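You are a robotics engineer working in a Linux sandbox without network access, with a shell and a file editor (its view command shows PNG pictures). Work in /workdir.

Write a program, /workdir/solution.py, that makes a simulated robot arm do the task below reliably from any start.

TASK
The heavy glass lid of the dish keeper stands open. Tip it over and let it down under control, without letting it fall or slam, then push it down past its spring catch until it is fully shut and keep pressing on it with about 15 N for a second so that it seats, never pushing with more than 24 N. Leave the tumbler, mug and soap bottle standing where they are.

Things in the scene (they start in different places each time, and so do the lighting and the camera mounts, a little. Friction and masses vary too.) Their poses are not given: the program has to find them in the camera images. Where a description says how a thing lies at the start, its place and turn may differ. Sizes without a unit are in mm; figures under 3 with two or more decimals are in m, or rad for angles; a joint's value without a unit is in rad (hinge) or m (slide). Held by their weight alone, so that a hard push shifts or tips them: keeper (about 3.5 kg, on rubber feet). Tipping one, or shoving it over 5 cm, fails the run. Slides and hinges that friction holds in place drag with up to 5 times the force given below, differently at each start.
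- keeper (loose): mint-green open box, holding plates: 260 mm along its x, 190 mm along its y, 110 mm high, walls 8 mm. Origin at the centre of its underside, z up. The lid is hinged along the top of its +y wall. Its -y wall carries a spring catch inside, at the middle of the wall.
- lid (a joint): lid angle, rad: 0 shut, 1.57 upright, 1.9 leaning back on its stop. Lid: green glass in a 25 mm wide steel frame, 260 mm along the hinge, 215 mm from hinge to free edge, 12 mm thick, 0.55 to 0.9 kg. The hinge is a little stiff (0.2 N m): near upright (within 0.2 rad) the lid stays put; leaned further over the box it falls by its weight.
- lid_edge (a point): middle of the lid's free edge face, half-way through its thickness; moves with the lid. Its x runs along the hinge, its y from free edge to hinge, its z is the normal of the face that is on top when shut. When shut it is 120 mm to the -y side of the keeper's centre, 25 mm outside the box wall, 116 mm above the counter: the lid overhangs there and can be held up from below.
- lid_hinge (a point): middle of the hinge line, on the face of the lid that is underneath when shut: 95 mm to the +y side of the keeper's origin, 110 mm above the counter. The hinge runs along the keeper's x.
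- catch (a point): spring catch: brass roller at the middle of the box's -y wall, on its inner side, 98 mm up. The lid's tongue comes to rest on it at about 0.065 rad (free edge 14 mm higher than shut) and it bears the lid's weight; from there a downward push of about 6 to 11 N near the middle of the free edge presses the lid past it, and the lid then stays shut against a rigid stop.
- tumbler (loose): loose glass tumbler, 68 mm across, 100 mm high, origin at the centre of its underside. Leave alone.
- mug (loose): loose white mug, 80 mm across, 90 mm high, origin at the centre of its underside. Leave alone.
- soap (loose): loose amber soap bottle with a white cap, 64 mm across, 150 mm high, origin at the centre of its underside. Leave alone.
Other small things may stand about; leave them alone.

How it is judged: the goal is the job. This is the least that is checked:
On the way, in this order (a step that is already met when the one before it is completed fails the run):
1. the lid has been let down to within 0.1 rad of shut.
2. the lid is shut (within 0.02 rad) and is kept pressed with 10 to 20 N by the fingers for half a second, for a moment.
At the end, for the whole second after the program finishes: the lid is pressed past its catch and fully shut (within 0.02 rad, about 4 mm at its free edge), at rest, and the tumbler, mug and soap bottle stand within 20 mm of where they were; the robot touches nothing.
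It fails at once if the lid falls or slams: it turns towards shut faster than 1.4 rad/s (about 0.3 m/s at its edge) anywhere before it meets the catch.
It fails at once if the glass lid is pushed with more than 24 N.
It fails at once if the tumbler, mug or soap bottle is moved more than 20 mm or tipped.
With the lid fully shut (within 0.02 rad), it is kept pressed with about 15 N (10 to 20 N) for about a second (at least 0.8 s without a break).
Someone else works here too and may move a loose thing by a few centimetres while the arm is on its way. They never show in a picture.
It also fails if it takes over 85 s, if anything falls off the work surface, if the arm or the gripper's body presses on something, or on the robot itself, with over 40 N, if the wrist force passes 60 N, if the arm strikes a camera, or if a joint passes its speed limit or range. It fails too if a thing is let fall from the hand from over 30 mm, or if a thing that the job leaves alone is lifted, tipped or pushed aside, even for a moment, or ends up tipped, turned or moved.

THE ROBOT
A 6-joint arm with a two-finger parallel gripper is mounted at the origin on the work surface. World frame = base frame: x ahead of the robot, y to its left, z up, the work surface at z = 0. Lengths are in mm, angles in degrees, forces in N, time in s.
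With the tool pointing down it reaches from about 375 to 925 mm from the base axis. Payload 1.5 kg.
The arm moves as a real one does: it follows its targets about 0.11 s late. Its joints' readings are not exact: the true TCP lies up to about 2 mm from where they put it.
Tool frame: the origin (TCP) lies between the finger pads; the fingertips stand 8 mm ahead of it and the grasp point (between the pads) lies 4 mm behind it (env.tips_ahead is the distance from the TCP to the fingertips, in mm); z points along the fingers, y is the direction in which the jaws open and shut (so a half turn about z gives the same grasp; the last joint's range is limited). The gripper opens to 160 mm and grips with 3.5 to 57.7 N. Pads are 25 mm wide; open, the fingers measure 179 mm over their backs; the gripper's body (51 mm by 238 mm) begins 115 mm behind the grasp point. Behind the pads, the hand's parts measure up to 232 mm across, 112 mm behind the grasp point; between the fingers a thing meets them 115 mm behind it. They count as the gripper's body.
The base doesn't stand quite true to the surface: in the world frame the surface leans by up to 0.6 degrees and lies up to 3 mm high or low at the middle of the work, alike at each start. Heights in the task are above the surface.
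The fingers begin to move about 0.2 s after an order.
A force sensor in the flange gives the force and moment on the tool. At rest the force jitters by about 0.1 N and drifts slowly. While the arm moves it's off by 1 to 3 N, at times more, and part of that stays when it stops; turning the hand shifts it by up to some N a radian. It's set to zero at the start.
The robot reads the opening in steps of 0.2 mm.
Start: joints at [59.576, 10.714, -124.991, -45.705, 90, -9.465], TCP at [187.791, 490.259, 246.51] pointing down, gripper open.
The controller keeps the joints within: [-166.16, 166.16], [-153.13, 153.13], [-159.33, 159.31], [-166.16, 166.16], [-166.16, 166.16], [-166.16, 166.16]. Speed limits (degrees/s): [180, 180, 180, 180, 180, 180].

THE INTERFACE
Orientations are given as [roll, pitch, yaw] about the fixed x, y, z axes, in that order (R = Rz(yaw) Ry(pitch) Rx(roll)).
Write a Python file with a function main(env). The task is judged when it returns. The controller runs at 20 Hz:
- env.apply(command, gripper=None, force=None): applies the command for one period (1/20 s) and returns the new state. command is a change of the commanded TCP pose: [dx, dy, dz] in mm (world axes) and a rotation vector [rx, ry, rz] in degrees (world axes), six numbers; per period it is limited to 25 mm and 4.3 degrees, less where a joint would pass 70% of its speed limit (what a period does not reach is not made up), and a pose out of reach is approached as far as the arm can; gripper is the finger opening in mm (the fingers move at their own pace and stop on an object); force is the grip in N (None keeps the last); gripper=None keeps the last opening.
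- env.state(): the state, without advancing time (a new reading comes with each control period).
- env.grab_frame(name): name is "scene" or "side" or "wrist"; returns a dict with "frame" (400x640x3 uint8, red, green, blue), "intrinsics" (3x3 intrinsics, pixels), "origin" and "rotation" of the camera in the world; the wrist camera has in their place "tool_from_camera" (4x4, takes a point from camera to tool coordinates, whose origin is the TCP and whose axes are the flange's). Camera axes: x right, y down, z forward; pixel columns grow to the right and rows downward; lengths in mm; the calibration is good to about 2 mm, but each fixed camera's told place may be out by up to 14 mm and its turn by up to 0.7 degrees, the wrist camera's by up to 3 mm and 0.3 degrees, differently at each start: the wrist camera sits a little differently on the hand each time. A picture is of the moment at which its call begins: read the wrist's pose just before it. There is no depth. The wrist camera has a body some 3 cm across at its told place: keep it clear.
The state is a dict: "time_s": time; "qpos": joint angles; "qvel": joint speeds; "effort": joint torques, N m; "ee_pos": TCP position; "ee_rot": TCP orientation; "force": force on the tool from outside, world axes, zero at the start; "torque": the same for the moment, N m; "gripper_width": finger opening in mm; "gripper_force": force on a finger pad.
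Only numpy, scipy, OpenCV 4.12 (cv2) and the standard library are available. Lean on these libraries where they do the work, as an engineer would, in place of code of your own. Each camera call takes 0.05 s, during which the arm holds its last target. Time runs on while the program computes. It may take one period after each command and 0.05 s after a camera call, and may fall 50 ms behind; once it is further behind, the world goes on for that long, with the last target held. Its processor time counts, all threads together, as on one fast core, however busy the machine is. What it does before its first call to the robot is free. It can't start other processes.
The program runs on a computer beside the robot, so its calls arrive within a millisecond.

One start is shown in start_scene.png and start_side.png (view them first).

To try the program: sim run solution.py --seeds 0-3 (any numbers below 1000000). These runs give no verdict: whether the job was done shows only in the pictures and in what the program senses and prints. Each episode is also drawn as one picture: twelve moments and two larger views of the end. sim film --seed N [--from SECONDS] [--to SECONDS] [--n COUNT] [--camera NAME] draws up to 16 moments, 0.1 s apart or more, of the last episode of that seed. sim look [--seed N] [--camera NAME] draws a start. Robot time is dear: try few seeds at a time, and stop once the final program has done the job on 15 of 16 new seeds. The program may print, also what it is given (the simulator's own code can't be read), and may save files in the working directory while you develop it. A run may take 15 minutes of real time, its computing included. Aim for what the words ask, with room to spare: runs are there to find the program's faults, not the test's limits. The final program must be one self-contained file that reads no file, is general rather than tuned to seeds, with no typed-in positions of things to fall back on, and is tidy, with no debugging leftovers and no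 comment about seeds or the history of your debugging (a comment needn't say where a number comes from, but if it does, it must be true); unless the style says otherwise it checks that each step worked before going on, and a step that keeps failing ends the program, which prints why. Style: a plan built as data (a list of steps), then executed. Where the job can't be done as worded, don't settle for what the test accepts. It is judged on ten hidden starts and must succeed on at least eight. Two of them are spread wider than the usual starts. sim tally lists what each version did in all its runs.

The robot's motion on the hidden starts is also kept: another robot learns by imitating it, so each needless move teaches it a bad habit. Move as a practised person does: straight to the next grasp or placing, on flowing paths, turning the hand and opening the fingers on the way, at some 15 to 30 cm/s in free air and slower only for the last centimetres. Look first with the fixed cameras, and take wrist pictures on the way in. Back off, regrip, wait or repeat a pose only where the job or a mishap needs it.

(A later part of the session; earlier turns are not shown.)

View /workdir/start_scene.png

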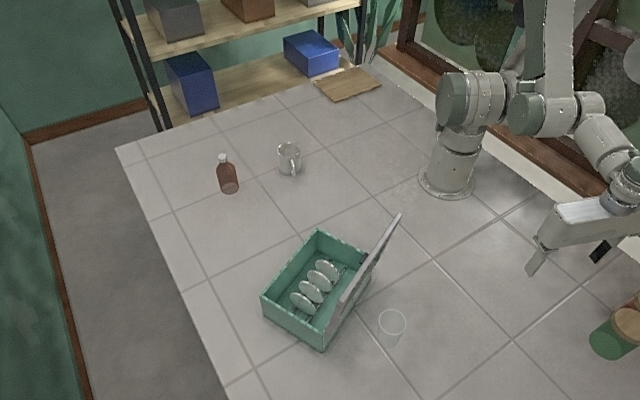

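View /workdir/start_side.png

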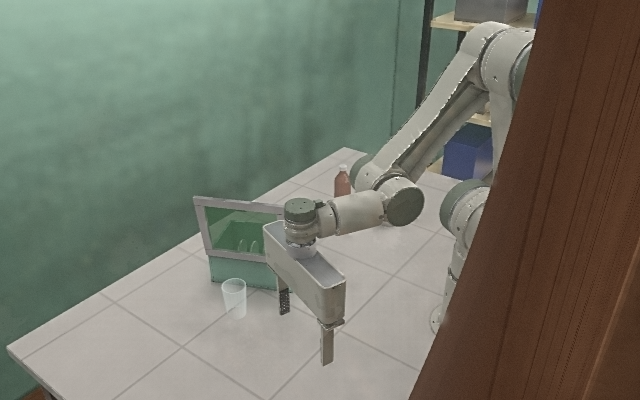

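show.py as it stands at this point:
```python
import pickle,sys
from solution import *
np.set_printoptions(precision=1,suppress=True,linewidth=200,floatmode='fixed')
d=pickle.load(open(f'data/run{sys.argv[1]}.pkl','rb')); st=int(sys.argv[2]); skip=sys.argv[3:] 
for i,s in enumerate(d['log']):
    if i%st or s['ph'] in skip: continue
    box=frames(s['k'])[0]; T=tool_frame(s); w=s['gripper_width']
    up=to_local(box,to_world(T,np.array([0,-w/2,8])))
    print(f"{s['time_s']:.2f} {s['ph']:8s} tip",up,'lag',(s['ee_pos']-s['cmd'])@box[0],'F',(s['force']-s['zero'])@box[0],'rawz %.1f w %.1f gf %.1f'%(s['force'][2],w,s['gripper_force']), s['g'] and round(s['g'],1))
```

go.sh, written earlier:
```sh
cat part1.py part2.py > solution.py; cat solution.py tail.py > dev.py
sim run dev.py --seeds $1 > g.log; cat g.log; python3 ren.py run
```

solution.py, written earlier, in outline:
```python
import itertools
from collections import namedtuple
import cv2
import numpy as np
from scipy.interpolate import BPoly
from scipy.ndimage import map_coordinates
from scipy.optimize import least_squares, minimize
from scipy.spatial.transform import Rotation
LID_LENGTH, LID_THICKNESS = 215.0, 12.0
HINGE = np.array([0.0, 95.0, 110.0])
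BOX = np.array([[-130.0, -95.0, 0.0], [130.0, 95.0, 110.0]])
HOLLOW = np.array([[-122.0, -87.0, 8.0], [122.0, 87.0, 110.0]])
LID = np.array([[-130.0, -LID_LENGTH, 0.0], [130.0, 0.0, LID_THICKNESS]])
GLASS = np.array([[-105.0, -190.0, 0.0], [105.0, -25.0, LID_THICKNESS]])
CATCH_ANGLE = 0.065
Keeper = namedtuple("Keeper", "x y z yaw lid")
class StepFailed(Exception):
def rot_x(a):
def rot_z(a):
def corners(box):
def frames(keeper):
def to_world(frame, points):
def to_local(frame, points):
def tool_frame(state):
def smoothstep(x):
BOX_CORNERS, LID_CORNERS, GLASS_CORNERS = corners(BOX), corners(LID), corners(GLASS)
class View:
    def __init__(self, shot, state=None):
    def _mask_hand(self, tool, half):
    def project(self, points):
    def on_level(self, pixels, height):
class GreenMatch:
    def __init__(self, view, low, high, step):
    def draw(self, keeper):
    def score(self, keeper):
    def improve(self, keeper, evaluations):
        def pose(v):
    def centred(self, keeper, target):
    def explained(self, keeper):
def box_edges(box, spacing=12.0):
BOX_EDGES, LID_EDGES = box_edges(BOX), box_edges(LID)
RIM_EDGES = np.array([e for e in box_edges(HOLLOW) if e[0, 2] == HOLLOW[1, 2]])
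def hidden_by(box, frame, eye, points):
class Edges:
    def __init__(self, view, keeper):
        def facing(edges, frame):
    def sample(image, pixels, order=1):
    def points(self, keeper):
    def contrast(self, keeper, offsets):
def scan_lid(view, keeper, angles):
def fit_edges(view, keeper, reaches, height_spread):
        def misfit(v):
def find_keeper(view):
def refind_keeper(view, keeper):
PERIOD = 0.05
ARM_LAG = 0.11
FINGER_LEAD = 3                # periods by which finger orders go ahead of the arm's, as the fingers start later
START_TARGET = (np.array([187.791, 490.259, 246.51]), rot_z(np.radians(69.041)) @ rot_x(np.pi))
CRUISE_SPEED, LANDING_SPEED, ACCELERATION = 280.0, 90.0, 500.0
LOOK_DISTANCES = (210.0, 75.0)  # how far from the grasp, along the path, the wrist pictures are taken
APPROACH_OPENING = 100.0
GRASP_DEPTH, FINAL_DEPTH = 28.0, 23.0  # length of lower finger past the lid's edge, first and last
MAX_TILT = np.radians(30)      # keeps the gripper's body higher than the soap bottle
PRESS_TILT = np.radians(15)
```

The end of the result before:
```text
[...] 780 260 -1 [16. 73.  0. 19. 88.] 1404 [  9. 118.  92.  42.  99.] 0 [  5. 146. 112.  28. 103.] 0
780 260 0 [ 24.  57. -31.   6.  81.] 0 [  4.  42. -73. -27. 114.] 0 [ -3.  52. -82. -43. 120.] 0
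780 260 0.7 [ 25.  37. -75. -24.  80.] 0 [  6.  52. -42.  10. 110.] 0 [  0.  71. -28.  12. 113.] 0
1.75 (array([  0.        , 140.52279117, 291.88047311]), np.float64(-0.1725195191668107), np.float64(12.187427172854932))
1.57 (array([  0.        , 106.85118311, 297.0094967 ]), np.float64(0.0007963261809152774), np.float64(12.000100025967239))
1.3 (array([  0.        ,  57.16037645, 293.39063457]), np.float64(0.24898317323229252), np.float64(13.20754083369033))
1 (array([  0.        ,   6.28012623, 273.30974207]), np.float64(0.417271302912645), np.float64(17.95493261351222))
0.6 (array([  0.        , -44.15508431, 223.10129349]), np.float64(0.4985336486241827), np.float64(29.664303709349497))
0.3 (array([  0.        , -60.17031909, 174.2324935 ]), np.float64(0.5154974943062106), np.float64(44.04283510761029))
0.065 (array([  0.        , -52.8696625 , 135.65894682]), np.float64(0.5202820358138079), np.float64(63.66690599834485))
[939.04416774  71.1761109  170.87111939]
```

```bash
cd /workdir; mkdir -p looks; for s in $(seq 100 199); do f=$(sim look --seed $s | awk '{print $2}'); mv $f looks/$s.png; done; cat > dist.py <<'E'
from solution import *
import pickle
D=[pickle.load(open(f'data/start{i}.pkl','rb'))['scene'] for i in range(20)]
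sh=dict(intrinsics=D[0]['intrinsics'],origin=np.mean([d['origin'] for d in D],0),rotation=np.mean([d['rotation'] for d in D],0))
def j4(h):
    z=h.rotation[:,2];W=h.position-267.17*z;r=np.hypot(*W[:2]);q1=np.arctan2(W[1],W[0])-np.arcsin(86.33/r);B=rot_z(q1)
    d=np.cross(B[:,1],-z);d/=np.linalg.norm(d);J=(W-206.47*d)@B;L=np.hypot(J[0],J[2]-339.56)
    return J[0],J[2],np.degrees(np.arccos((L*L-420.47**2-333.94**2)/2/420.47/333.94))
class E: tips_ahead=8; state=lambda s:dict(force=[0,0,0])
j=Job(E())
if __name__=='__main__':
  K=[]
  for s in list(range(20))+list(range(100,200)):
    try: k=find_keeper(View(D[s] if s<20 else dict(sh,frame=cv2.imread(f'looks/{s}.png')[...,::-1])))
    except StepFailed as e: print(s,e);continue
    j.keeper=k;K.append([s,*k,*j4(j.hand(*j.cradle(.065)))])
  K=np.array(K);np.set_printoptions(precision=2,suppress=True,linewidth=200)
  print(K.min(0),K.max(0));print(K[np.argsort(K[:,6])][:14]);print(K[np.argsort(K[:,6])][-4:]);print(np.sort(K[:,4]));print(np.sort(K[:,5]));np.save('K.npy',K)
E
python3 dist.py
```

```bash
cd /workdir; bash go.sh 10; python3 show.py 10 2
```

```text
[   0.    383.13 -115.72   -0.85   -0.79    1.37  188.45  322.79   80.24] [199.   695.91 239.42   0.3    0.69   1.77 570.91 444.96 154.18]
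[[179.   495.19 178.14  -0.45  -0.44   1.66 188.45 337.37 154.18]
 [198.   495.53  -2.51  -0.59  -0.59   1.69 202.18 366.9  151.45]
 [  2.   449.7   16.75  -0.38  -0.31   1.63 215.9  398.11 148.05]
 [191.   506.45  29.44  -0.56  -0.49   1.63 220.5  368.7  148.27]
 [  0.   522.9  -81.64   0.14  -0.79   1.7  221.67 355.79 148.29]
 [  5.   476.6  101.11  -0.09  -0.25   1.46 222.76 381.98 147.52]
 [112.   552.24  25.43  -0.33  -0.67   1.49 227.32 341.85 147.42]
 [ 11.   518.9  166.37  -0.33  -0.31   1.49 239.02 354.39 145.33]
 [131.   547.12   7.57  -0.33  -0.61   1.49 241.52 354.27 144.9 ]
 [149.   451.69 -11.33  -0.35  -0.26   1.56 245.55 407.63 142.7 ]
 [167.   502.51 171.94  -0.52  -0.19   1.66 249.78 368.72 143.27]
 [193.   476.22  62.63  -0.31  -0.18   1.47 251.03 396.8  142.24]
 [199.   540.43  -3.44  -0.17  -0.55   1.6  252.79 364.87 142.83]
 [117.   501.11 137.93  -0.25  -0.19   1.58 252.91 377.15 142.55]]
[[ 168.    615.38 -113.7    -0.36    0.23    1.65  544.16  436.82   86.48]
 [ 165.    676.6    -7.9    -0.64    0.23    1.71  558.43  424.66   83.71]
 [ 107.    652.71   14.11   -0.65    0.38    1.57  559.56  432.7    83.15]
 [ 138.    636.11   84.47   -0.39    0.61    1.68  570.91  439.35   80.24]]
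[-0.79 -0.78 -0.67 -0.67 -0.63 -0.61 -0.59 -0.59 -0.55 -0.53 -0.51 -0.49 -0.44 -0.44 -0.43 -0.42 -0.4  -0.4  -0.39 -0.39 -0.32 -0.32 -0.32 -0.31 -0.31 -0.3  -0.3  -0.29 -0.28 -0.28 -0.26 -0.26 -0.26
 -0.25 -0.23 -0.23 -0.23 -0.21 -0.21 -0.19 -0.19 -0.18 -0.18 -0.16 -0.16 -0.15 -0.14 -0.13 -0.08 -0.07 -0.07 -0.07 -0.06 -0.05 -0.04 -0.04 -0.04 -0.04 -0.03 -0.03 -0.03 -0.01 -0.    0.02  0.02  0.03
  0.03  0.03  0.04  0.05  0.06  0.08  0.09  0.1   0.11  0.12  0.12  0.13  0.13  0.14  0.16  0.18  0.18  0.18  0.18  0.19  0.19  0.22  0.22  0.22  0.23  0.23  0.23  0.24  0.24  0.28  0.3   0.3   0.3
  0.31  0.36  0.36  0.36  0.38  0.39  0.4   0.42  0.42  0.42  0.44  0.51  0.52  0.52  0.52  0.54  0.55  0.59  0.6   0.61  0.69]
[1.37 1.44 1.44 1.46 1.46 1.46 1.46 1.47 1.47 1.47 1.47 1.47 1.48 1.48 1.48 1.49 1.49 1.49 1.49 1.49 1.49 1.49 1.5  1.5  1.51 1.51 1.51 1.51 1.51 1.52 1.52 1.52 1.52 1.53 1.53 1.53 1.53 1.53 1.53
 1.54 1.54 1.55 1.55 1.55 1.55 1.56 1.56 1.56 1.56 1.57 1.57 1.58 1.58 1.58 1.59 1.6  1.6  1.6  1.6  1.6  1.6  1.6  1.61 1.61 1.61 1.61 1.62 1.62 1.62 1.62 1.63 1.63 1.63 1.63 1.63 1.63 1.63 1.63
 1.64 1.64 1.64 1.65 1.65 1.65 1.65 1.65 1.65 1.66 1.66 1.66 1.66 1.66 1.66 1.67 1.67 1.68 1.68 1.68 1.69 1.69 1.7  1.7  1.7  1.7  1.7  1.7  1.71 1.71 1.71 1.71 1.72 1.72 1.72 1.73 1.74 1.74 1.74
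 1.75 1.75 1.77]
```

```text
seed 10: ran (15.13 s, 0.08 s of it while the program computed)
  peaks (forces smoothed over 0.04 s; joint_speed as a share of its limit): {'wrist_N': 18.54, 'joint_speed': 0.17}
  printed:
      scene [695.91  -31.496  -0.143  -0.039   1.594]
      seen [696.476 -36.299  -1.499  -0.031   1.583]
      seen [696.341 -36.623  -1.088  -0.028   1.591]
      seen [695.687 -37.186  -0.923  -0.027   1.591]
    final 0.06 (Keeper(x=np.float64(696.8659746354369), y=np.float64(-34.66366187245724), z=np.float64(-1.4152205902922141), yaw=np.float64(-0.030127993917489496), lid=np.float64(-0.0051853989158254015)), np.float64(0.9117647058823529))
    The lid is shut and seated.
    H 2b39e3
seed 10 drawn, picture: /workdir/pics/film_27_10.png
1 run
0.18 reach    tip [-606.8  521.7  231.5] lag [-3.5 -5.1 -8.6] F [-0.1  0.3 -0.2] rawz -0.2 w 160.0 gf 0.0 100.0
0.28 reach    tip [-606.8  521.0  232.3] lag [ -5.9  -3.8 -13.1] F [-1.1 -0.1 -1.7] rawz -1.7 w 160.0 gf 0.0 100.0
0.38 reach    tip [-601.1  520.6  240.3] lag [ -7.4   0.3 -14.4] F [-0.9 -0.4 -0.6] rawz -0.6 w 155.6 gf 0.0 100.0
0.48 reach    tip [-586.5  516.0  252.2] lag [ -9.6   4.5 -14.8] F [ 0.1 -0.0  0.7] rawz 0.7 w 138.0 gf 0.0 100.0
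0.58 reach    tip [-568.6  507.1  264.9] lag [-13.6   7.5 -16.7] F [-1.8  0.2 -0.6] rawz -0.6 w 118.0 gf 0.0 100.0
0.68 reach    tip [-549.0  496.2  279.5] lag [-18.3  11.0 -17.9] F [-0.5 -0.2 -1.6] rawz -1.6 w 102.8 gf 0.0 100.0
0.78 reach    tip [-530.7  485.0  295.6] lag [-20.8  13.2 -16.4] F [-0.7  0.3 -1.7] rawz -1.7 w 100.4 gf 0.0 100.0
0.88 reach    tip [-510.5  472.8  310.9] lag [-21.5  14.3 -13.7] F [-0.4  0.3  0.1] rawz 0.1 w 100.0 gf 0.0 100.0
0.98 reach    tip [-489.6  459.9  323.6] lag [-22.1  14.7 -12.0] F [-0.0  0.4 -0.4] rawz -0.4 w 100.0 gf 0.0 100.0
1.08 reach    tip [-467.8  446.8  334.5] lag [-22.7  14.9 -10.8] F [-1.5 -0.3 -0.7] rawz -0.7 w 100.0 gf 0.0 100.0
1.18 reach    tip [-445.4  433.7  344.2] lag [-23.1  15.2  -9.7] F [-0.2  0.3 -0.0] rawz -0.0 w 100.0 gf 0.0 100.0
1.28 reach    tip [-422.2  420.4  352.7] lag [-23.4  15.4  -8.8] F [ 0.6  0.7 -0.3] rawz -0.3 w 100.0 gf 0.0 100.0
1.38 reach    tip [-398.6  407.1  360.2] lag [-23.7  15.6  -8.0] F [-1.6  0.1  0.5] rawz 0.5 w 100.0 gf 0.0 100.0
1.48 reach    tip [-374.5  393.5  367.2] lag [-24.0  15.6  -6.9] F [-0.8 -0.4 -0.8] rawz -0.8 w 100.0 gf 0.0 100.0
1.58 reach    tip [-349.8  379.8  373.5] lag [-24.1  15.9  -5.8] F [ 0.6  0.6 -0.7] rawz -0.7 w 100.0 gf 0.0 100.0
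1.68 reach    tip [-325.0  365.8  378.5] lag [-24.3  16.0  -5.2] F [-0.7  0.4  0.3] rawz 0.3 w 100.0 gf 0.0 100.0
1.78 reach    tip [-299.7  351.6  382.9] lag [-24.5  16.2  -4.7] F [-0.6  1.4  1.0] rawz 1.0 w 100.0 gf 0.0 100.0
1.88 reach    tip [-274.3  337.0  386.6] lag [-24.6  16.3  -4.1] F [-0.3  2.4 -0.9] rawz -0.9 w 100.0 gf 0.0 100.0
1.98 reach    tip [-248.7  322.0  389.7] lag [-24.6  16.4  -3.6] F [-0.4  2.3 -0.1] rawz -0.1 w 100.0 gf 0.0 100.0
2.08 reach    tip [-223.1  306.7  392.1] lag [-24.7  16.5  -3.0] F [ 0.9  2.5 -1.5] rawz -1.5 w 100.0 gf 0.0 100.0
2.18 reach    tip [-197.5  291.1  393.8] lag [-24.7  16.6  -2.4] F [ 0.7  0.2 -0.2] rawz -0.2 w 100.0 gf 0.0 100.0
2.28 reach    tip [-172.1  275.2  394.8] lag [-24.7  16.8  -1.8] F [ 0.3  1.2 -0.7] rawz -0.7 w 100.0 gf 0.0 100.0
2.38 reach    tip [-146.9  259.1  395.0] lag [-24.5  16.7  -1.0] F [ 0.3  1.5 -0.5] rawz -0.5 w 100.0 gf 0.0 100.0
2.53 reach    tip [-117.9  245.7  394.1] lag [-20.3  14.9  -1.3] F [-2.1  0.0 -0.7] rawz -1.1 w 100.0 gf 0.0 100.0
2.63 reach    tip [-98.2 231.8 394.9] lag [-21.4  17.7   2.6] F [ 1.0 -1.3  0.2] rawz -0.1 w 100.0 gf 0.0 100.0
2.73 reach    tip [-77.4 215.4 391.5] lag [-19.8  16.3   3.4] F [ 0.8  0.6 -0.8] rawz -1.1 w 100.0 gf 0.0 100.0
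2.83 reach    tip [-59.0 199.6 386.1] lag [-18.3  13.7   3.8] F [ 1.1  0.4 -0.1] rawz -0.5 w 100.0 gf 0.0 100.0
2.93 reach    tip [-42.3 186.3 380.1] lag [-16.1  11.6   5.5] F [ 0.7 -0.2  0.4] rawz 0.0 w 100.0 gf 0.0 100.0
3.03 reach    tip [-27.9 175.1 372.4] lag [-13.1   9.2   7.8] F [1.1 0.0 0.6] rawz 0.3 w 100.0 gf 0.0 100.0
3.18 reach    tip [-15.8 164.8 358.6] lag [-8.7  4.5  5.7] F [-2.3 -0.9 -2.7] rawz -2.4 w 100.0 gf 0.0 100.0
3.28 reach    tip [ -7.2 161.6 354.2] lag [-4.1  4.4 12.9] F [-0.7  0.5  1.2] rawz 1.5 w 100.0 gf 0.0 100.0
3.38 reach    tip [ -3.1 157.8 342.1] lag [-1.9  2.2 11.3] F [0.0 0.5 0.1] rawz 0.4 w 100.0 gf 0.0 100.0
3.48 reach    tip [ -2.2 156.1 329.5] lag [-1.7  1.2  8.0] F [ 0.3 -0.5 -1.5] rawz -1.2 w 100.0 gf 0.0 100.0
3.58 reach    tip [ -1.0 155.4 320.8] lag [-0.8  0.9  8.1] F [-0.1 -0.4 -0.7] rawz -0.4 w 100.0 gf 0.0 100.0
3.68 reach    tip [ -0.2 154.9 313.1] lag [-0.1  0.6  7.5] F [-0.0 -0.7  0.9] rawz 1.2 w 100.0 gf 0.0 100.0
3.78 reach    tip [ -0.4 154.5 305.5] lag [-0.3  0.4  5.2] F [-0.1 -0.3 -0.0] rawz 0.2 w 100.0 gf 0.0 100.0
3.88 reach    tip [ -0.3 154.3 300.1] lag [-0.3  0.3  3.2] F [-0.7 -0.3 -0.4] rawz -0.1 w 100.0 gf 0.0 100.0
4.03 pinch    tip [  0.2 154.3 296.1] lag [0.0 0.1 0.1] F [-0.2 -0.2 -1.1] rawz -0.8 w 100.0 gf 0.0 6.0
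4.13 pinch    tip [  0.4 154.2 296.2] lag [ 0.3 -0.1  0.2] F [ 0.0  0.1 -0.8] rawz -0.5 w 100.0 gf 0.0 6.0
4.23 pinch    tip [  0.5 151.8 296.2] lag [ 0.4 -0.3  0.2] F [-0.5 -0.0 -0.4] rawz -0.2 w 95.6 gf 0.0 6.0
4.33 pinch    tip [  0.3 143.0 296.1] lag [ 0.2 -0.3 -0.1] F [-0.4  0.3 -0.4] rawz -0.1 w 78.0 gf 0.0 6.0
4.43 pinch    tip [  0.2 132.9 296.2] lag [ 0.2 -0.4 -0.1] F [-0.0 -0.4 -0.6] rawz -0.3 w 58.0 gf 0.0 6.0
4.53 pinch    tip [  0.2 122.9 296.4] lag [ 0.2 -0.3 -0.2] F [-0.3 -0.5 -0.6] rawz -0.3 w 37.8 gf 0.0 6.0
4.63 pinch    tip [  0.1 112.7 296.5] lag [ 0.1 -0.3 -0.2] F [-0.3 -0.2 -0.5] rawz -0.2 w 17.4 gf 0.0 6.0
4.73 pinch    tip [  0.1 109.2 296.6] lag [ 0.1 -1.1 -0.2] F [ 0.1 -1.4 -0.9] rawz -0.6 w 12.1 gf 4.0 None
4.83 lower    tip [  0.1 109.1 296.6] lag [ 0.1 -1.1 -0.2] F [-0.1 -1.0 -0.9] rawz -0.6 w 11.9 gf 9.0 12.0
4.93 lower    tip [  0.1 109.1 296.6] lag [ 0.1 -0.2 -0.2] F [ 1.1 -1.6 -2.3] rawz -2.0 w 11.9 gf 9.0 12.0
5.03 lower    tip [  0.0 109.4 296.6] lag [ 0.0  2.8 -0.3] F [ 2.4 -2.4 -3.0] rawz -2.7 w 12.1 gf 5.2 12.0
5.13 lower    tip [ -0.0 109.1 296.9] lag [-0.0  7.6 -0.2] F [ 3.5  1.9 -4.1] rawz -3.8 w 12.1 gf 9.1 12.1
5.23 lower    tip [ -0.0 103.7 297.3] lag [0.0 9.5 0.1] F [ 3.4  1.2 -3.4] rawz -3.1 w 12.3 gf 6.0 12.3
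5.33 lower    tip [  0.0  96.2 297.7] lag [ 0.1 10.9  0.8] F [ 3.2  1.5 -2.5] rawz -2.2 w 12.3 gf 3.5 12.6
5.43 lower    tip [  0.1  87.2 297.6] lag [ 0.1 11.0  1.5] F [ 0.9  2.6 -2.4] rawz -2.1 w 12.3 gf 0.7 12.9
5.53 lower    tip [  0.1  77.3 297.1] lag [ 0.1 10.2  2.2] F [-0.1  1.5 -0.9] rawz -0.7 w 12.5 gf 0.6 13.4
5.63 lower    tip [  0.0  67.9 296.5] lag [0.0 9.7 3.2] F [-0.5  1.8 -0.8] rawz -0.5 w 12.9 gf 0.6 13.9
5.73 lower    tip [  0.1  58.8 295.4] lag [0.1 9.5 4.2] F [-1.0  1.9  0.2] rawz 0.5 w 13.3 gf 0.6 14.6
5.83 lower    tip [  0.1  49.7 293.5] lag [0.1 9.1 4.8] F [-0.1  0.3  1.0] rawz 1.3 w 13.9 gf 0.5 15.4
5.93 lower    tip [ -0.0  40.9 290.7] lag [-0.0  8.8  5.0] F [0.1 1.5 1.7] rawz 1.9 w 14.5 gf 0.4 16.2
6.03 lower    tip [ -0.1  32.2 287.3] lag [-0.1  8.5  5.1] F [0.1 1.8 1.7] rawz 2.0 w 15.2 gf 0.3 17.2
6.13 lower    tip [ -0.1  23.9 283.1] lag [-0.2  8.3  4.7] F [-0.5  0.1  0.2] rawz 0.5 w 16.0 gf 0.2 18.2
6.23 lower    tip [ -0.2  15.7 278.6] lag [-0.2  8.1  4.6] F [-0.7  0.2  0.7] rawz 1.0 w 16.8 gf 0.2 19.4
6.33 lower    tip [ -0.2   8.0 274.1] lag [-0.2  7.9  4.9] F [-0.1  0.9 -0.1] rawz 0.2 w 18.0 gf 0.1 20.6
6.43 lower    tip [ -0.1   0.4 269.3] lag [-0.1  7.7  5.2] F [-0.8 -0.0  1.1] rawz 1.4 w 19.0 gf 0.0 21.9
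6.53 lower    tip [ -0.1  -6.9 264.1] lag [-0.1  7.4  5.6] F [-0.4  0.8  0.2] rawz 0.5 w 20.2 gf 0.0 23.4
6.63 lower    tip [ -0.0 -13.8 258.6] lag [-0.0  7.1  6.1] F [ 0.9  2.0 -0.1] rawz 0.1 w 21.6 gf 0.9 24.8
6.73 lower    tip [ -0.1 -20.4 252.5] lag [-0.1  6.7  6.4] F [-0.4  0.0  0.2] rawz 0.5 w 23.0 gf 0.2 26.4
6.83 lower    tip [ -0.3 -26.5 246.2] lag [-0.3  6.5  6.7] F [0.1 0.1 0.4] rawz 0.7 w 24.4 gf 0.3 28.1
6.93 lower    tip [ -0.4 -32.2 239.5] lag [-0.4  6.1  6.9] F [ 0.0 -0.5  0.5] rawz 0.8 w 25.9 gf 0.2 30.0
7.03 lower    tip [ -0.4 -37.5 232.5] lag [-0.4  5.7  7.2] F [ 0.3 -0.1  0.2] rawz 0.4 w 27.7 gf 0.3 31.9
7.13 lower    tip [ -0.2 -42.4 225.3] lag [-0.2  5.1  7.6] F [-0.3 -0.0 -0.4] rawz -0.1 w 29.5 gf 0.3 34.0
7.23 lower    tip [  0.3 -47.0 218.2] lag [0.3 4.4 8.3] F [-0.6 -1.2 -0.2] rawz 0.1 w 31.3 gf 0.4 36.2
7.33 lower    tip [  0.6 -50.9 210.8] lag [0.6 3.8 8.9] F [-0.6 -0.1  0.7] rawz 1.0 w 33.5 gf 0.4 38.7
7.43 lower    tip [  0.4 -54.0 202.7] lag [0.4 3.4 8.9] F [-0.4 -0.8 -0.7] rawz -0.4 w 35.6 gf 0.5 41.3
7.53 lower    tip [  0.3 -56.5 194.5] lag [0.4 3.0 9.0] F [-0.3 -0.1  0.9] rawz 1.2 w 38.0 gf 0.5 44.3
7.63 lower    tip [  0.3 -58.3 186.2] lag [0.3 2.5 9.0] F [ 0.5 -0.5 -0.3] rawz 0.0 w 40.6 gf 0.5 47.5
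7.73 lower    tip [  0.2 -59.5 177.8] lag [0.2 1.9 9.0] F [ 0.3 -0.5  0.7] rawz 0.9 w 43.6 gf 0.5 51.2
7.83 lower    tip [  0.1 -60.0 169.5] lag [0.1 1.2 9.0] F [ 0.3 -0.7 -0.2] rawz 0.1 w 46.7 gf 0.5 55.1
7.93 lower    tip [ -0.0 -59.8 161.1] lag [-0.0  0.5  8.9] F [-0.1 -0.9 -0.1] rawz 0.2 w 50.1 gf 0.6 58.8
8.03 lower    tip [ -0.1 -58.5 152.9] lag [-0.1 -0.1  7.9] F [-0.2 -0.9 -0.7] rawz -0.4 w 54.1 gf 0.6 61.5
8.13 lower    tip [ -0.2 -56.7 145.7] lag [-0.2 -0.5  5.8] F [-0.1  0.2 -0.7] rawz -0.4 w 57.8 gf 0.7 63.1
8.23 lower    tip [ -0.3 -55.2 140.2] lag [-0.3 -0.7  3.4] F [-0.5  0.0 -0.8] rawz -0.5 w 60.8 gf 0.6 63.6
8.33 lower    tip [ -0.4 -54.2 137.0] lag [-0.5 -0.9  1.3] F [-0.4 -0.1 -0.5] rawz -0.2 w 62.8 gf 0.6 63.7
8.43 lower    tip [ -0.1 -53.8 136.1] lag [-0.2 -0.8  0.4] F [-0.4  0.1  0.8] rawz 1.1 w 63.6 gf 0.1 63.7
8.53 draw_out tip [  0.3 -53.7 136.3] lag [ 0.2 -0.3  0.6] F [-1.2 -0.4  0.4] rawz 0.7 w 63.6 gf 0.4 63.7
8.63 draw_out tip [  0.3 -53.7 136.3] lag [0.3 2.1 0.5] F [-1.3 -0.1  0.9] rawz 1.2 w 63.8 gf 0.3 63.6
8.73 draw_out tip [  0.2 -54.1 136.3] lag [0.3 6.8 0.1] F [-0.3  1.5  0.9] rawz 1.1 w 63.8 gf 0.0 61.1
8.83 draw_out tip [  0.3 -59.5 136.5] lag [ 0.4  7.7 -0.5] F [-0.7  1.3 -0.4] rawz -0.2 w 63.6 gf 0.0 55.4
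8.93 draw_out tip [ -0.0 -68.5 135.9] lag [-0.0  4.5 -2.8] F [-0.8 -0.6  0.1] rawz 0.4 w 61.8 gf 0.0 48.1
9.03 draw_out tip [ -0.5 -76.6 135.1] lag [-0.6  2.2 -5.0] F [-0.1  0.4 -0.6] rawz -0.3 w 57.0 gf 0.0 40.8
9.13 draw_out tip [  0.2 -84.0 136.6] lag [ 0.1  0.9 -3.9] F [ 0.1  0.2 -0.3] rawz -0.0 w 50.3 gf 0.0 35.0
9.23 draw_out tip [  0.3 -89.6 137.7] lag [ 0.3  2.0 -2.8] F [ 0.0 -0.4  0.2] rawz 0.5 w 43.0 gf 0.0 32.5
9.33 draw_out tip [  0.4 -95.0 138.6] lag [ 0.4  3.6 -1.3] F [ 0.4 -0.6 -1.0] rawz -0.7 w 36.6 gf 0.0 32.0
9.43 draw_out tip [  0.6 -99.6 139.3] lag [ 0.6  4.0 -0.1] F [-0.7  0.7  0.0] rawz 0.3 w 33.1 gf 0.0 32.0
9.53 draw_out tip [   0.2 -103.9  139.2] lag [0.2 1.5 0.0] F [-0.4  0.2 -0.2] rawz 0.1 w 32.1 gf 0.0 32.0
9.63 press    tip [  -0.3 -104.6  138.8] lag [-0.3  0.9 -0.4] F [-0.1  1.2 -0.7] rawz -0.4 w 32.1 gf 0.0 None
9.73 press    tip [  -0.2 -105.2  138.9] lag [-0.2  0.3 -0.2] F [-0.3  0.5  0.0] rawz 0.3 w 32.1 gf 0.0 None
9.83 press    tip [  -0.3 -105.1  138.8] lag [-0.3  0.4  0.2] F [0.0 0.3 0.0] rawz 0.3 w 32.1 gf 0.0 None
9.93 press    tip [   0.1 -105.4  139.0] lag [0.1 0.1 1.4] F [-0.4  0.0  0.3] rawz 0.6 w 32.1 gf 0.0 None
10.03 press    tip [   0.4 -105.5  138.3] lag [0.4 0.0 1.7] F [-0.4 -0.0  0.0] rawz 0.3 w 32.1 gf 0.0 None
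10.13 press    tip [   0.5 -105.6  137.6] lag [ 0.5 -0.1  1.9] F [-5.1  0.8  6.0] rawz 6.3 w 32.1 gf 3.0 None
10.23 press    tip [   0.6 -105.6  137.2] lag [ 0.6 -0.1  2.1] F [-8.7  0.9 11.4] rawz 11.6 w 32.1 gf 5.5 None
10.33 press    tip [   0.5 -105.7  136.8] lag [ 0.6 -0.2  1.9] F [-7.7  0.8  9.6] rawz 9.9 w 32.1 gf 4.8 None
10.43 press    tip [   0.5 -105.7  136.3] lag [ 0.5 -0.2  1.8] F [-6.7  0.5  8.3] rawz 8.6 w 32.1 gf 4.2 None
10.53 press    tip [   0.5 -105.8  135.8] lag [ 0.5 -0.3  1.8] F [-5.8  0.7  6.6] rawz 6.9 w 32.1 gf 3.5 None
10.63 press    tip [   0.5 -105.9  135.1] lag [ 0.5 -0.4  1.7] F [-4.4  0.2  5.3] rawz 5.6 w 32.1 gf 2.6 None
10.73 press    tip [   0.4 -105.9  134.2] lag [ 0.4 -0.4  1.5] F [-2.8 -0.2  3.7] rawz 4.0 w 32.1 gf 1.7 None
10.83 press    tip [   0.4 -106.0  133.0] lag [ 0.4 -0.5  1.2] F [-0.6 -1.1  1.4] rawz 1.7 w 32.1 gf 0.5 None
10.93 press    tip [   0.1 -105.5  131.7] lag [ 0.1 -0.0  0.8] F [ 0.0 -0.0  0.4] rawz 0.7 w 32.1 gf 0.0 None
11.03 press    tip [  -0.1 -105.7  130.6] lag [-0.1 -0.2  0.7] F [-0.5 -0.7  0.2] rawz 0.5 w 32.1 gf 0.0 None
11.13 press    tip [   0.0 -105.5  129.7] lag [ 0.0 -0.1  0.9] F [ 0.3 -0.1  0.7] rawz 1.0 w 32.1 gf 0.0 None
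11.23 press    tip [  -0.0 -105.7  128.8] lag [-0.0 -0.2  0.9] F [ 0.5 -0.7  0.1] rawz 0.4 w 32.1 gf 0.0 None
11.33 press    tip [  -0.0 -105.6  127.8] lag [ 0.0 -0.1  1.0] F [ 0.2 -0.4  0.3] rawz 0.6 w 32.1 gf 0.0 None
11.43 press    tip [  -0.0 -105.6  126.8] lag [-0.0 -0.1  1.0] F [ 0.1 -0.5  0.4] rawz 0.7 w 32.1 gf 0.0 None
11.53 press    tip [  -0.0 -105.6  125.9] lag [-0.0 -0.1  1.0] F [ 0.6 -0.0  0.1] rawz 0.4 w 32.1 gf 0.0 None
11.63 press    tip [   0.1 -105.6  125.3] lag [ 0.1 -0.1  1.4] F [-3.4  0.1  5.6] rawz 5.9 w 32.1 gf 2.4 None
11.73 press    tip [   0.2 -105.7  125.2] lag [ 0.2 -0.2  1.7] F [-8.6  0.1 12.3] rawz 12.6 w 32.1 gf 6.0 None
11.83 press    tip [   0.2 -105.7  125.1] lag [ 0.3 -0.2  1.8] F [-10.7   0.6  14.8] rawz 15.1 w 32.1 gf 7.2 None
11.93 press    tip [   0.3 -105.7  125.1] lag [ 0.3 -0.2  1.8] F [-11.1   0.6  15.0] rawz 15.3 w 32.1 gf 7.3 None
12.03 press    tip [   0.3 -105.7  125.1] lag [ 0.3 -0.2  1.8] F [-10.9   0.6  14.9] rawz 15.2 w 32.1 gf 7.4 None
12.13 press    tip [   0.3 -105.7  125.1] lag [ 0.3 -0.2  1.8] F [-11.1   0.9  14.9] rawz 15.2 w 32.1 gf 7.3 None
12.23 press    tip [   0.3 -105.7  125.1] lag [ 0.3 -0.2  1.9] F [-11.2   0.4  15.0] rawz 15.2 w 32.1 gf 7.4 None
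12.33 press    tip [   0.3 -105.7  125.1] lag [ 0.3 -0.2  1.8] F [-11.4   0.5  15.0] rawz 15.3 w 32.1 gf 7.4 None
12.43 press    tip [   0.3 -105.7  125.1] lag [ 0.3 -0.2  1.8] F [-11.2   0.6  15.1] rawz 15.4 w 32.1 gf 7.4 None
12.53 press    tip [   0.3 -105.7  125.1] lag [ 0.3 -0.2  1.8] F [-10.9   0.6  15.0] rawz 15.3 w 32.1 gf 7.4 None
12.63 press    tip [   0.3 -105.7  125.1] lag [ 0.3 -0.2  1.9] F [-11.1   0.6  15.0] rawz 15.3 w 32.1 gf 7.4 None
12.73 press    tip [   0.3 -105.7  125.1] lag [ 0.3 -0.2  1.8] F [-10.8   0.5  15.1] rawz 15.3 w 32.1 gf 7.4 None
12.83 press    tip [   0.3 -105.7  125.1] lag [ 0.3 -0.2  1.8] F [-11.2   0.5  15.0] rawz 15.3 w 32.1 gf 7.4 None
12.93 press    tip [   0.3 -105.7  125.1] lag [ 0.3 -0.2  1.8] F [-11.2   0.7  15.0] rawz 15.3 w 32.1 gf 7.4 None
13.03 lift_off tip [   0.3 -105.7  125.1] lag [ 0.3 -0.2  0.9] F [-11.2   0.5  14.9] rawz 15.2 w 32.1 gf 7.4 None
13.13 lift_off tip [   0.2 -105.7  125.2] lag [ 0.2 -0.2 -4.0] F [-6.5  0.3  9.8] rawz 10.1 w 32.1 gf 4.8 None
13.23 lift_off tip [  -1.9 -104.8  126.5] lag [ -1.9   0.7 -13.2] F [ 0.3  0.1 -1.5] rawz -1.2 w 32.1 gf 0.0 None
13.33 lift_off tip [  -2.2 -104.7  136.5] lag [ -2.2   0.8 -17.9] F [ 0.3 -0.5 -2.1] rawz -1.8 w 32.1 gf 0.0 None
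13.43 lift_off tip [   0.0 -105.5  154.0] lag [  0.0  -0.0 -15.9] F [ 0.1 -0.6  0.1] rawz 0.4 w 32.1 gf 0.0 None
13.53 lift_off tip [   0.8 -105.9  170.8] lag [  0.8  -0.4 -12.0] F [ 0.5 -0.1  0.1] rawz 0.4 w 32.1 gf 0.0 None
13.63 lift_off tip [   1.2 -106.0  184.5] lag [ 1.2 -0.4 -6.0] F [ 0.1 -0.7  0.7] rawz 1.0 w 32.1 gf 0.0 None
13.73 lift_off tip [   1.2 -106.0  192.3] lag [ 1.2 -0.5 -0.8] F [ 0.4 -0.3  0.3] rawz 0.6 w 32.1 gf 0.0 None
```

View /workdir/pics/film_27_10.png

```bash
cd /workdir; sim film --seed 10 --from 5.5 --to 11.5 --n 16 --camera side
```

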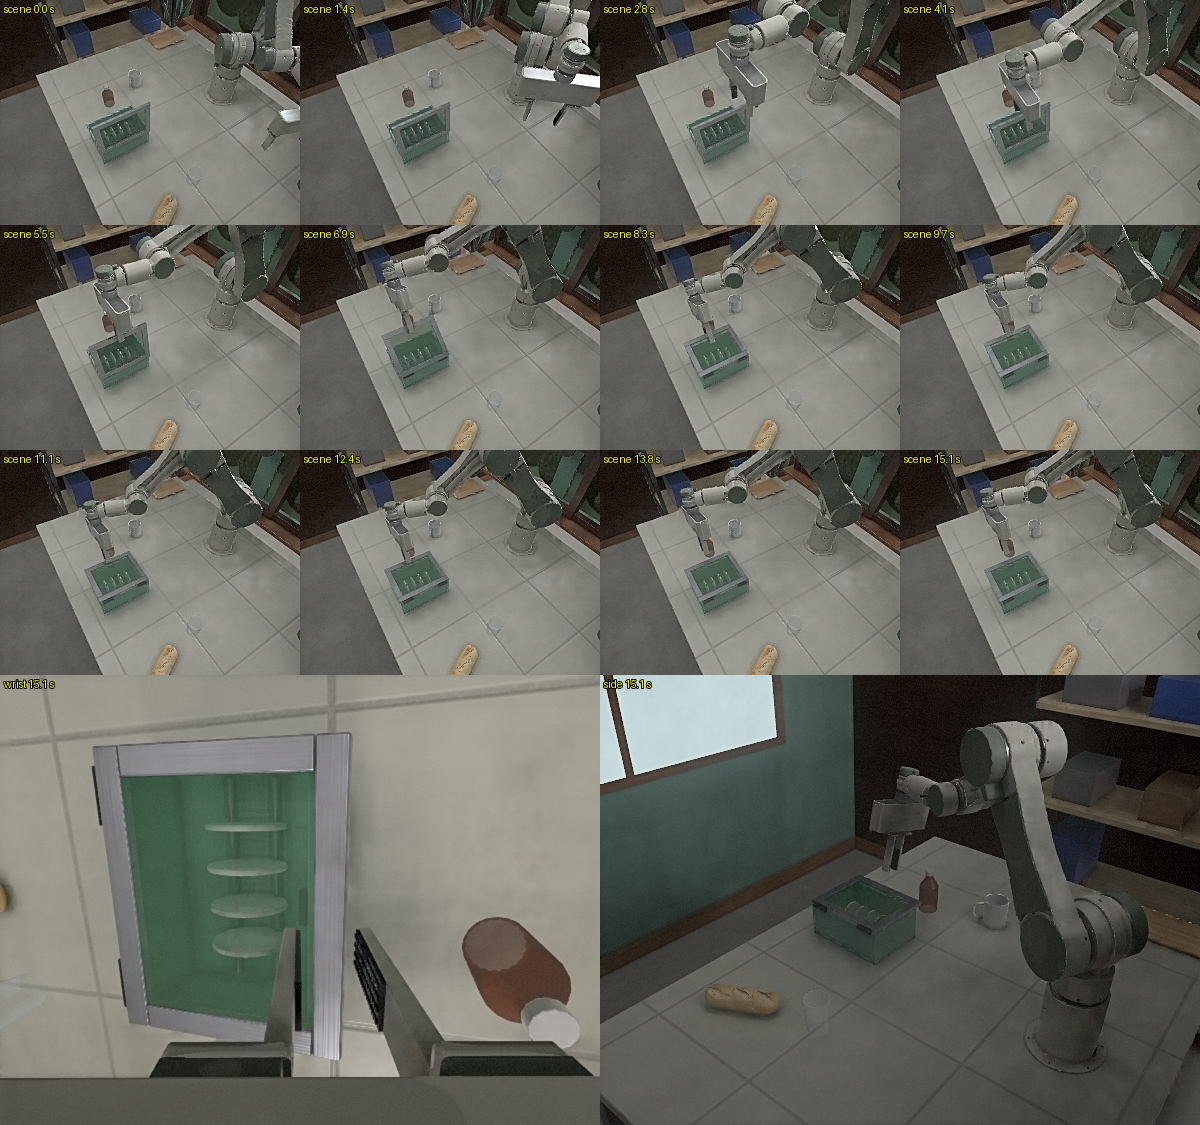

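```text
picture: /workdir/pics/part_0_10.png
```

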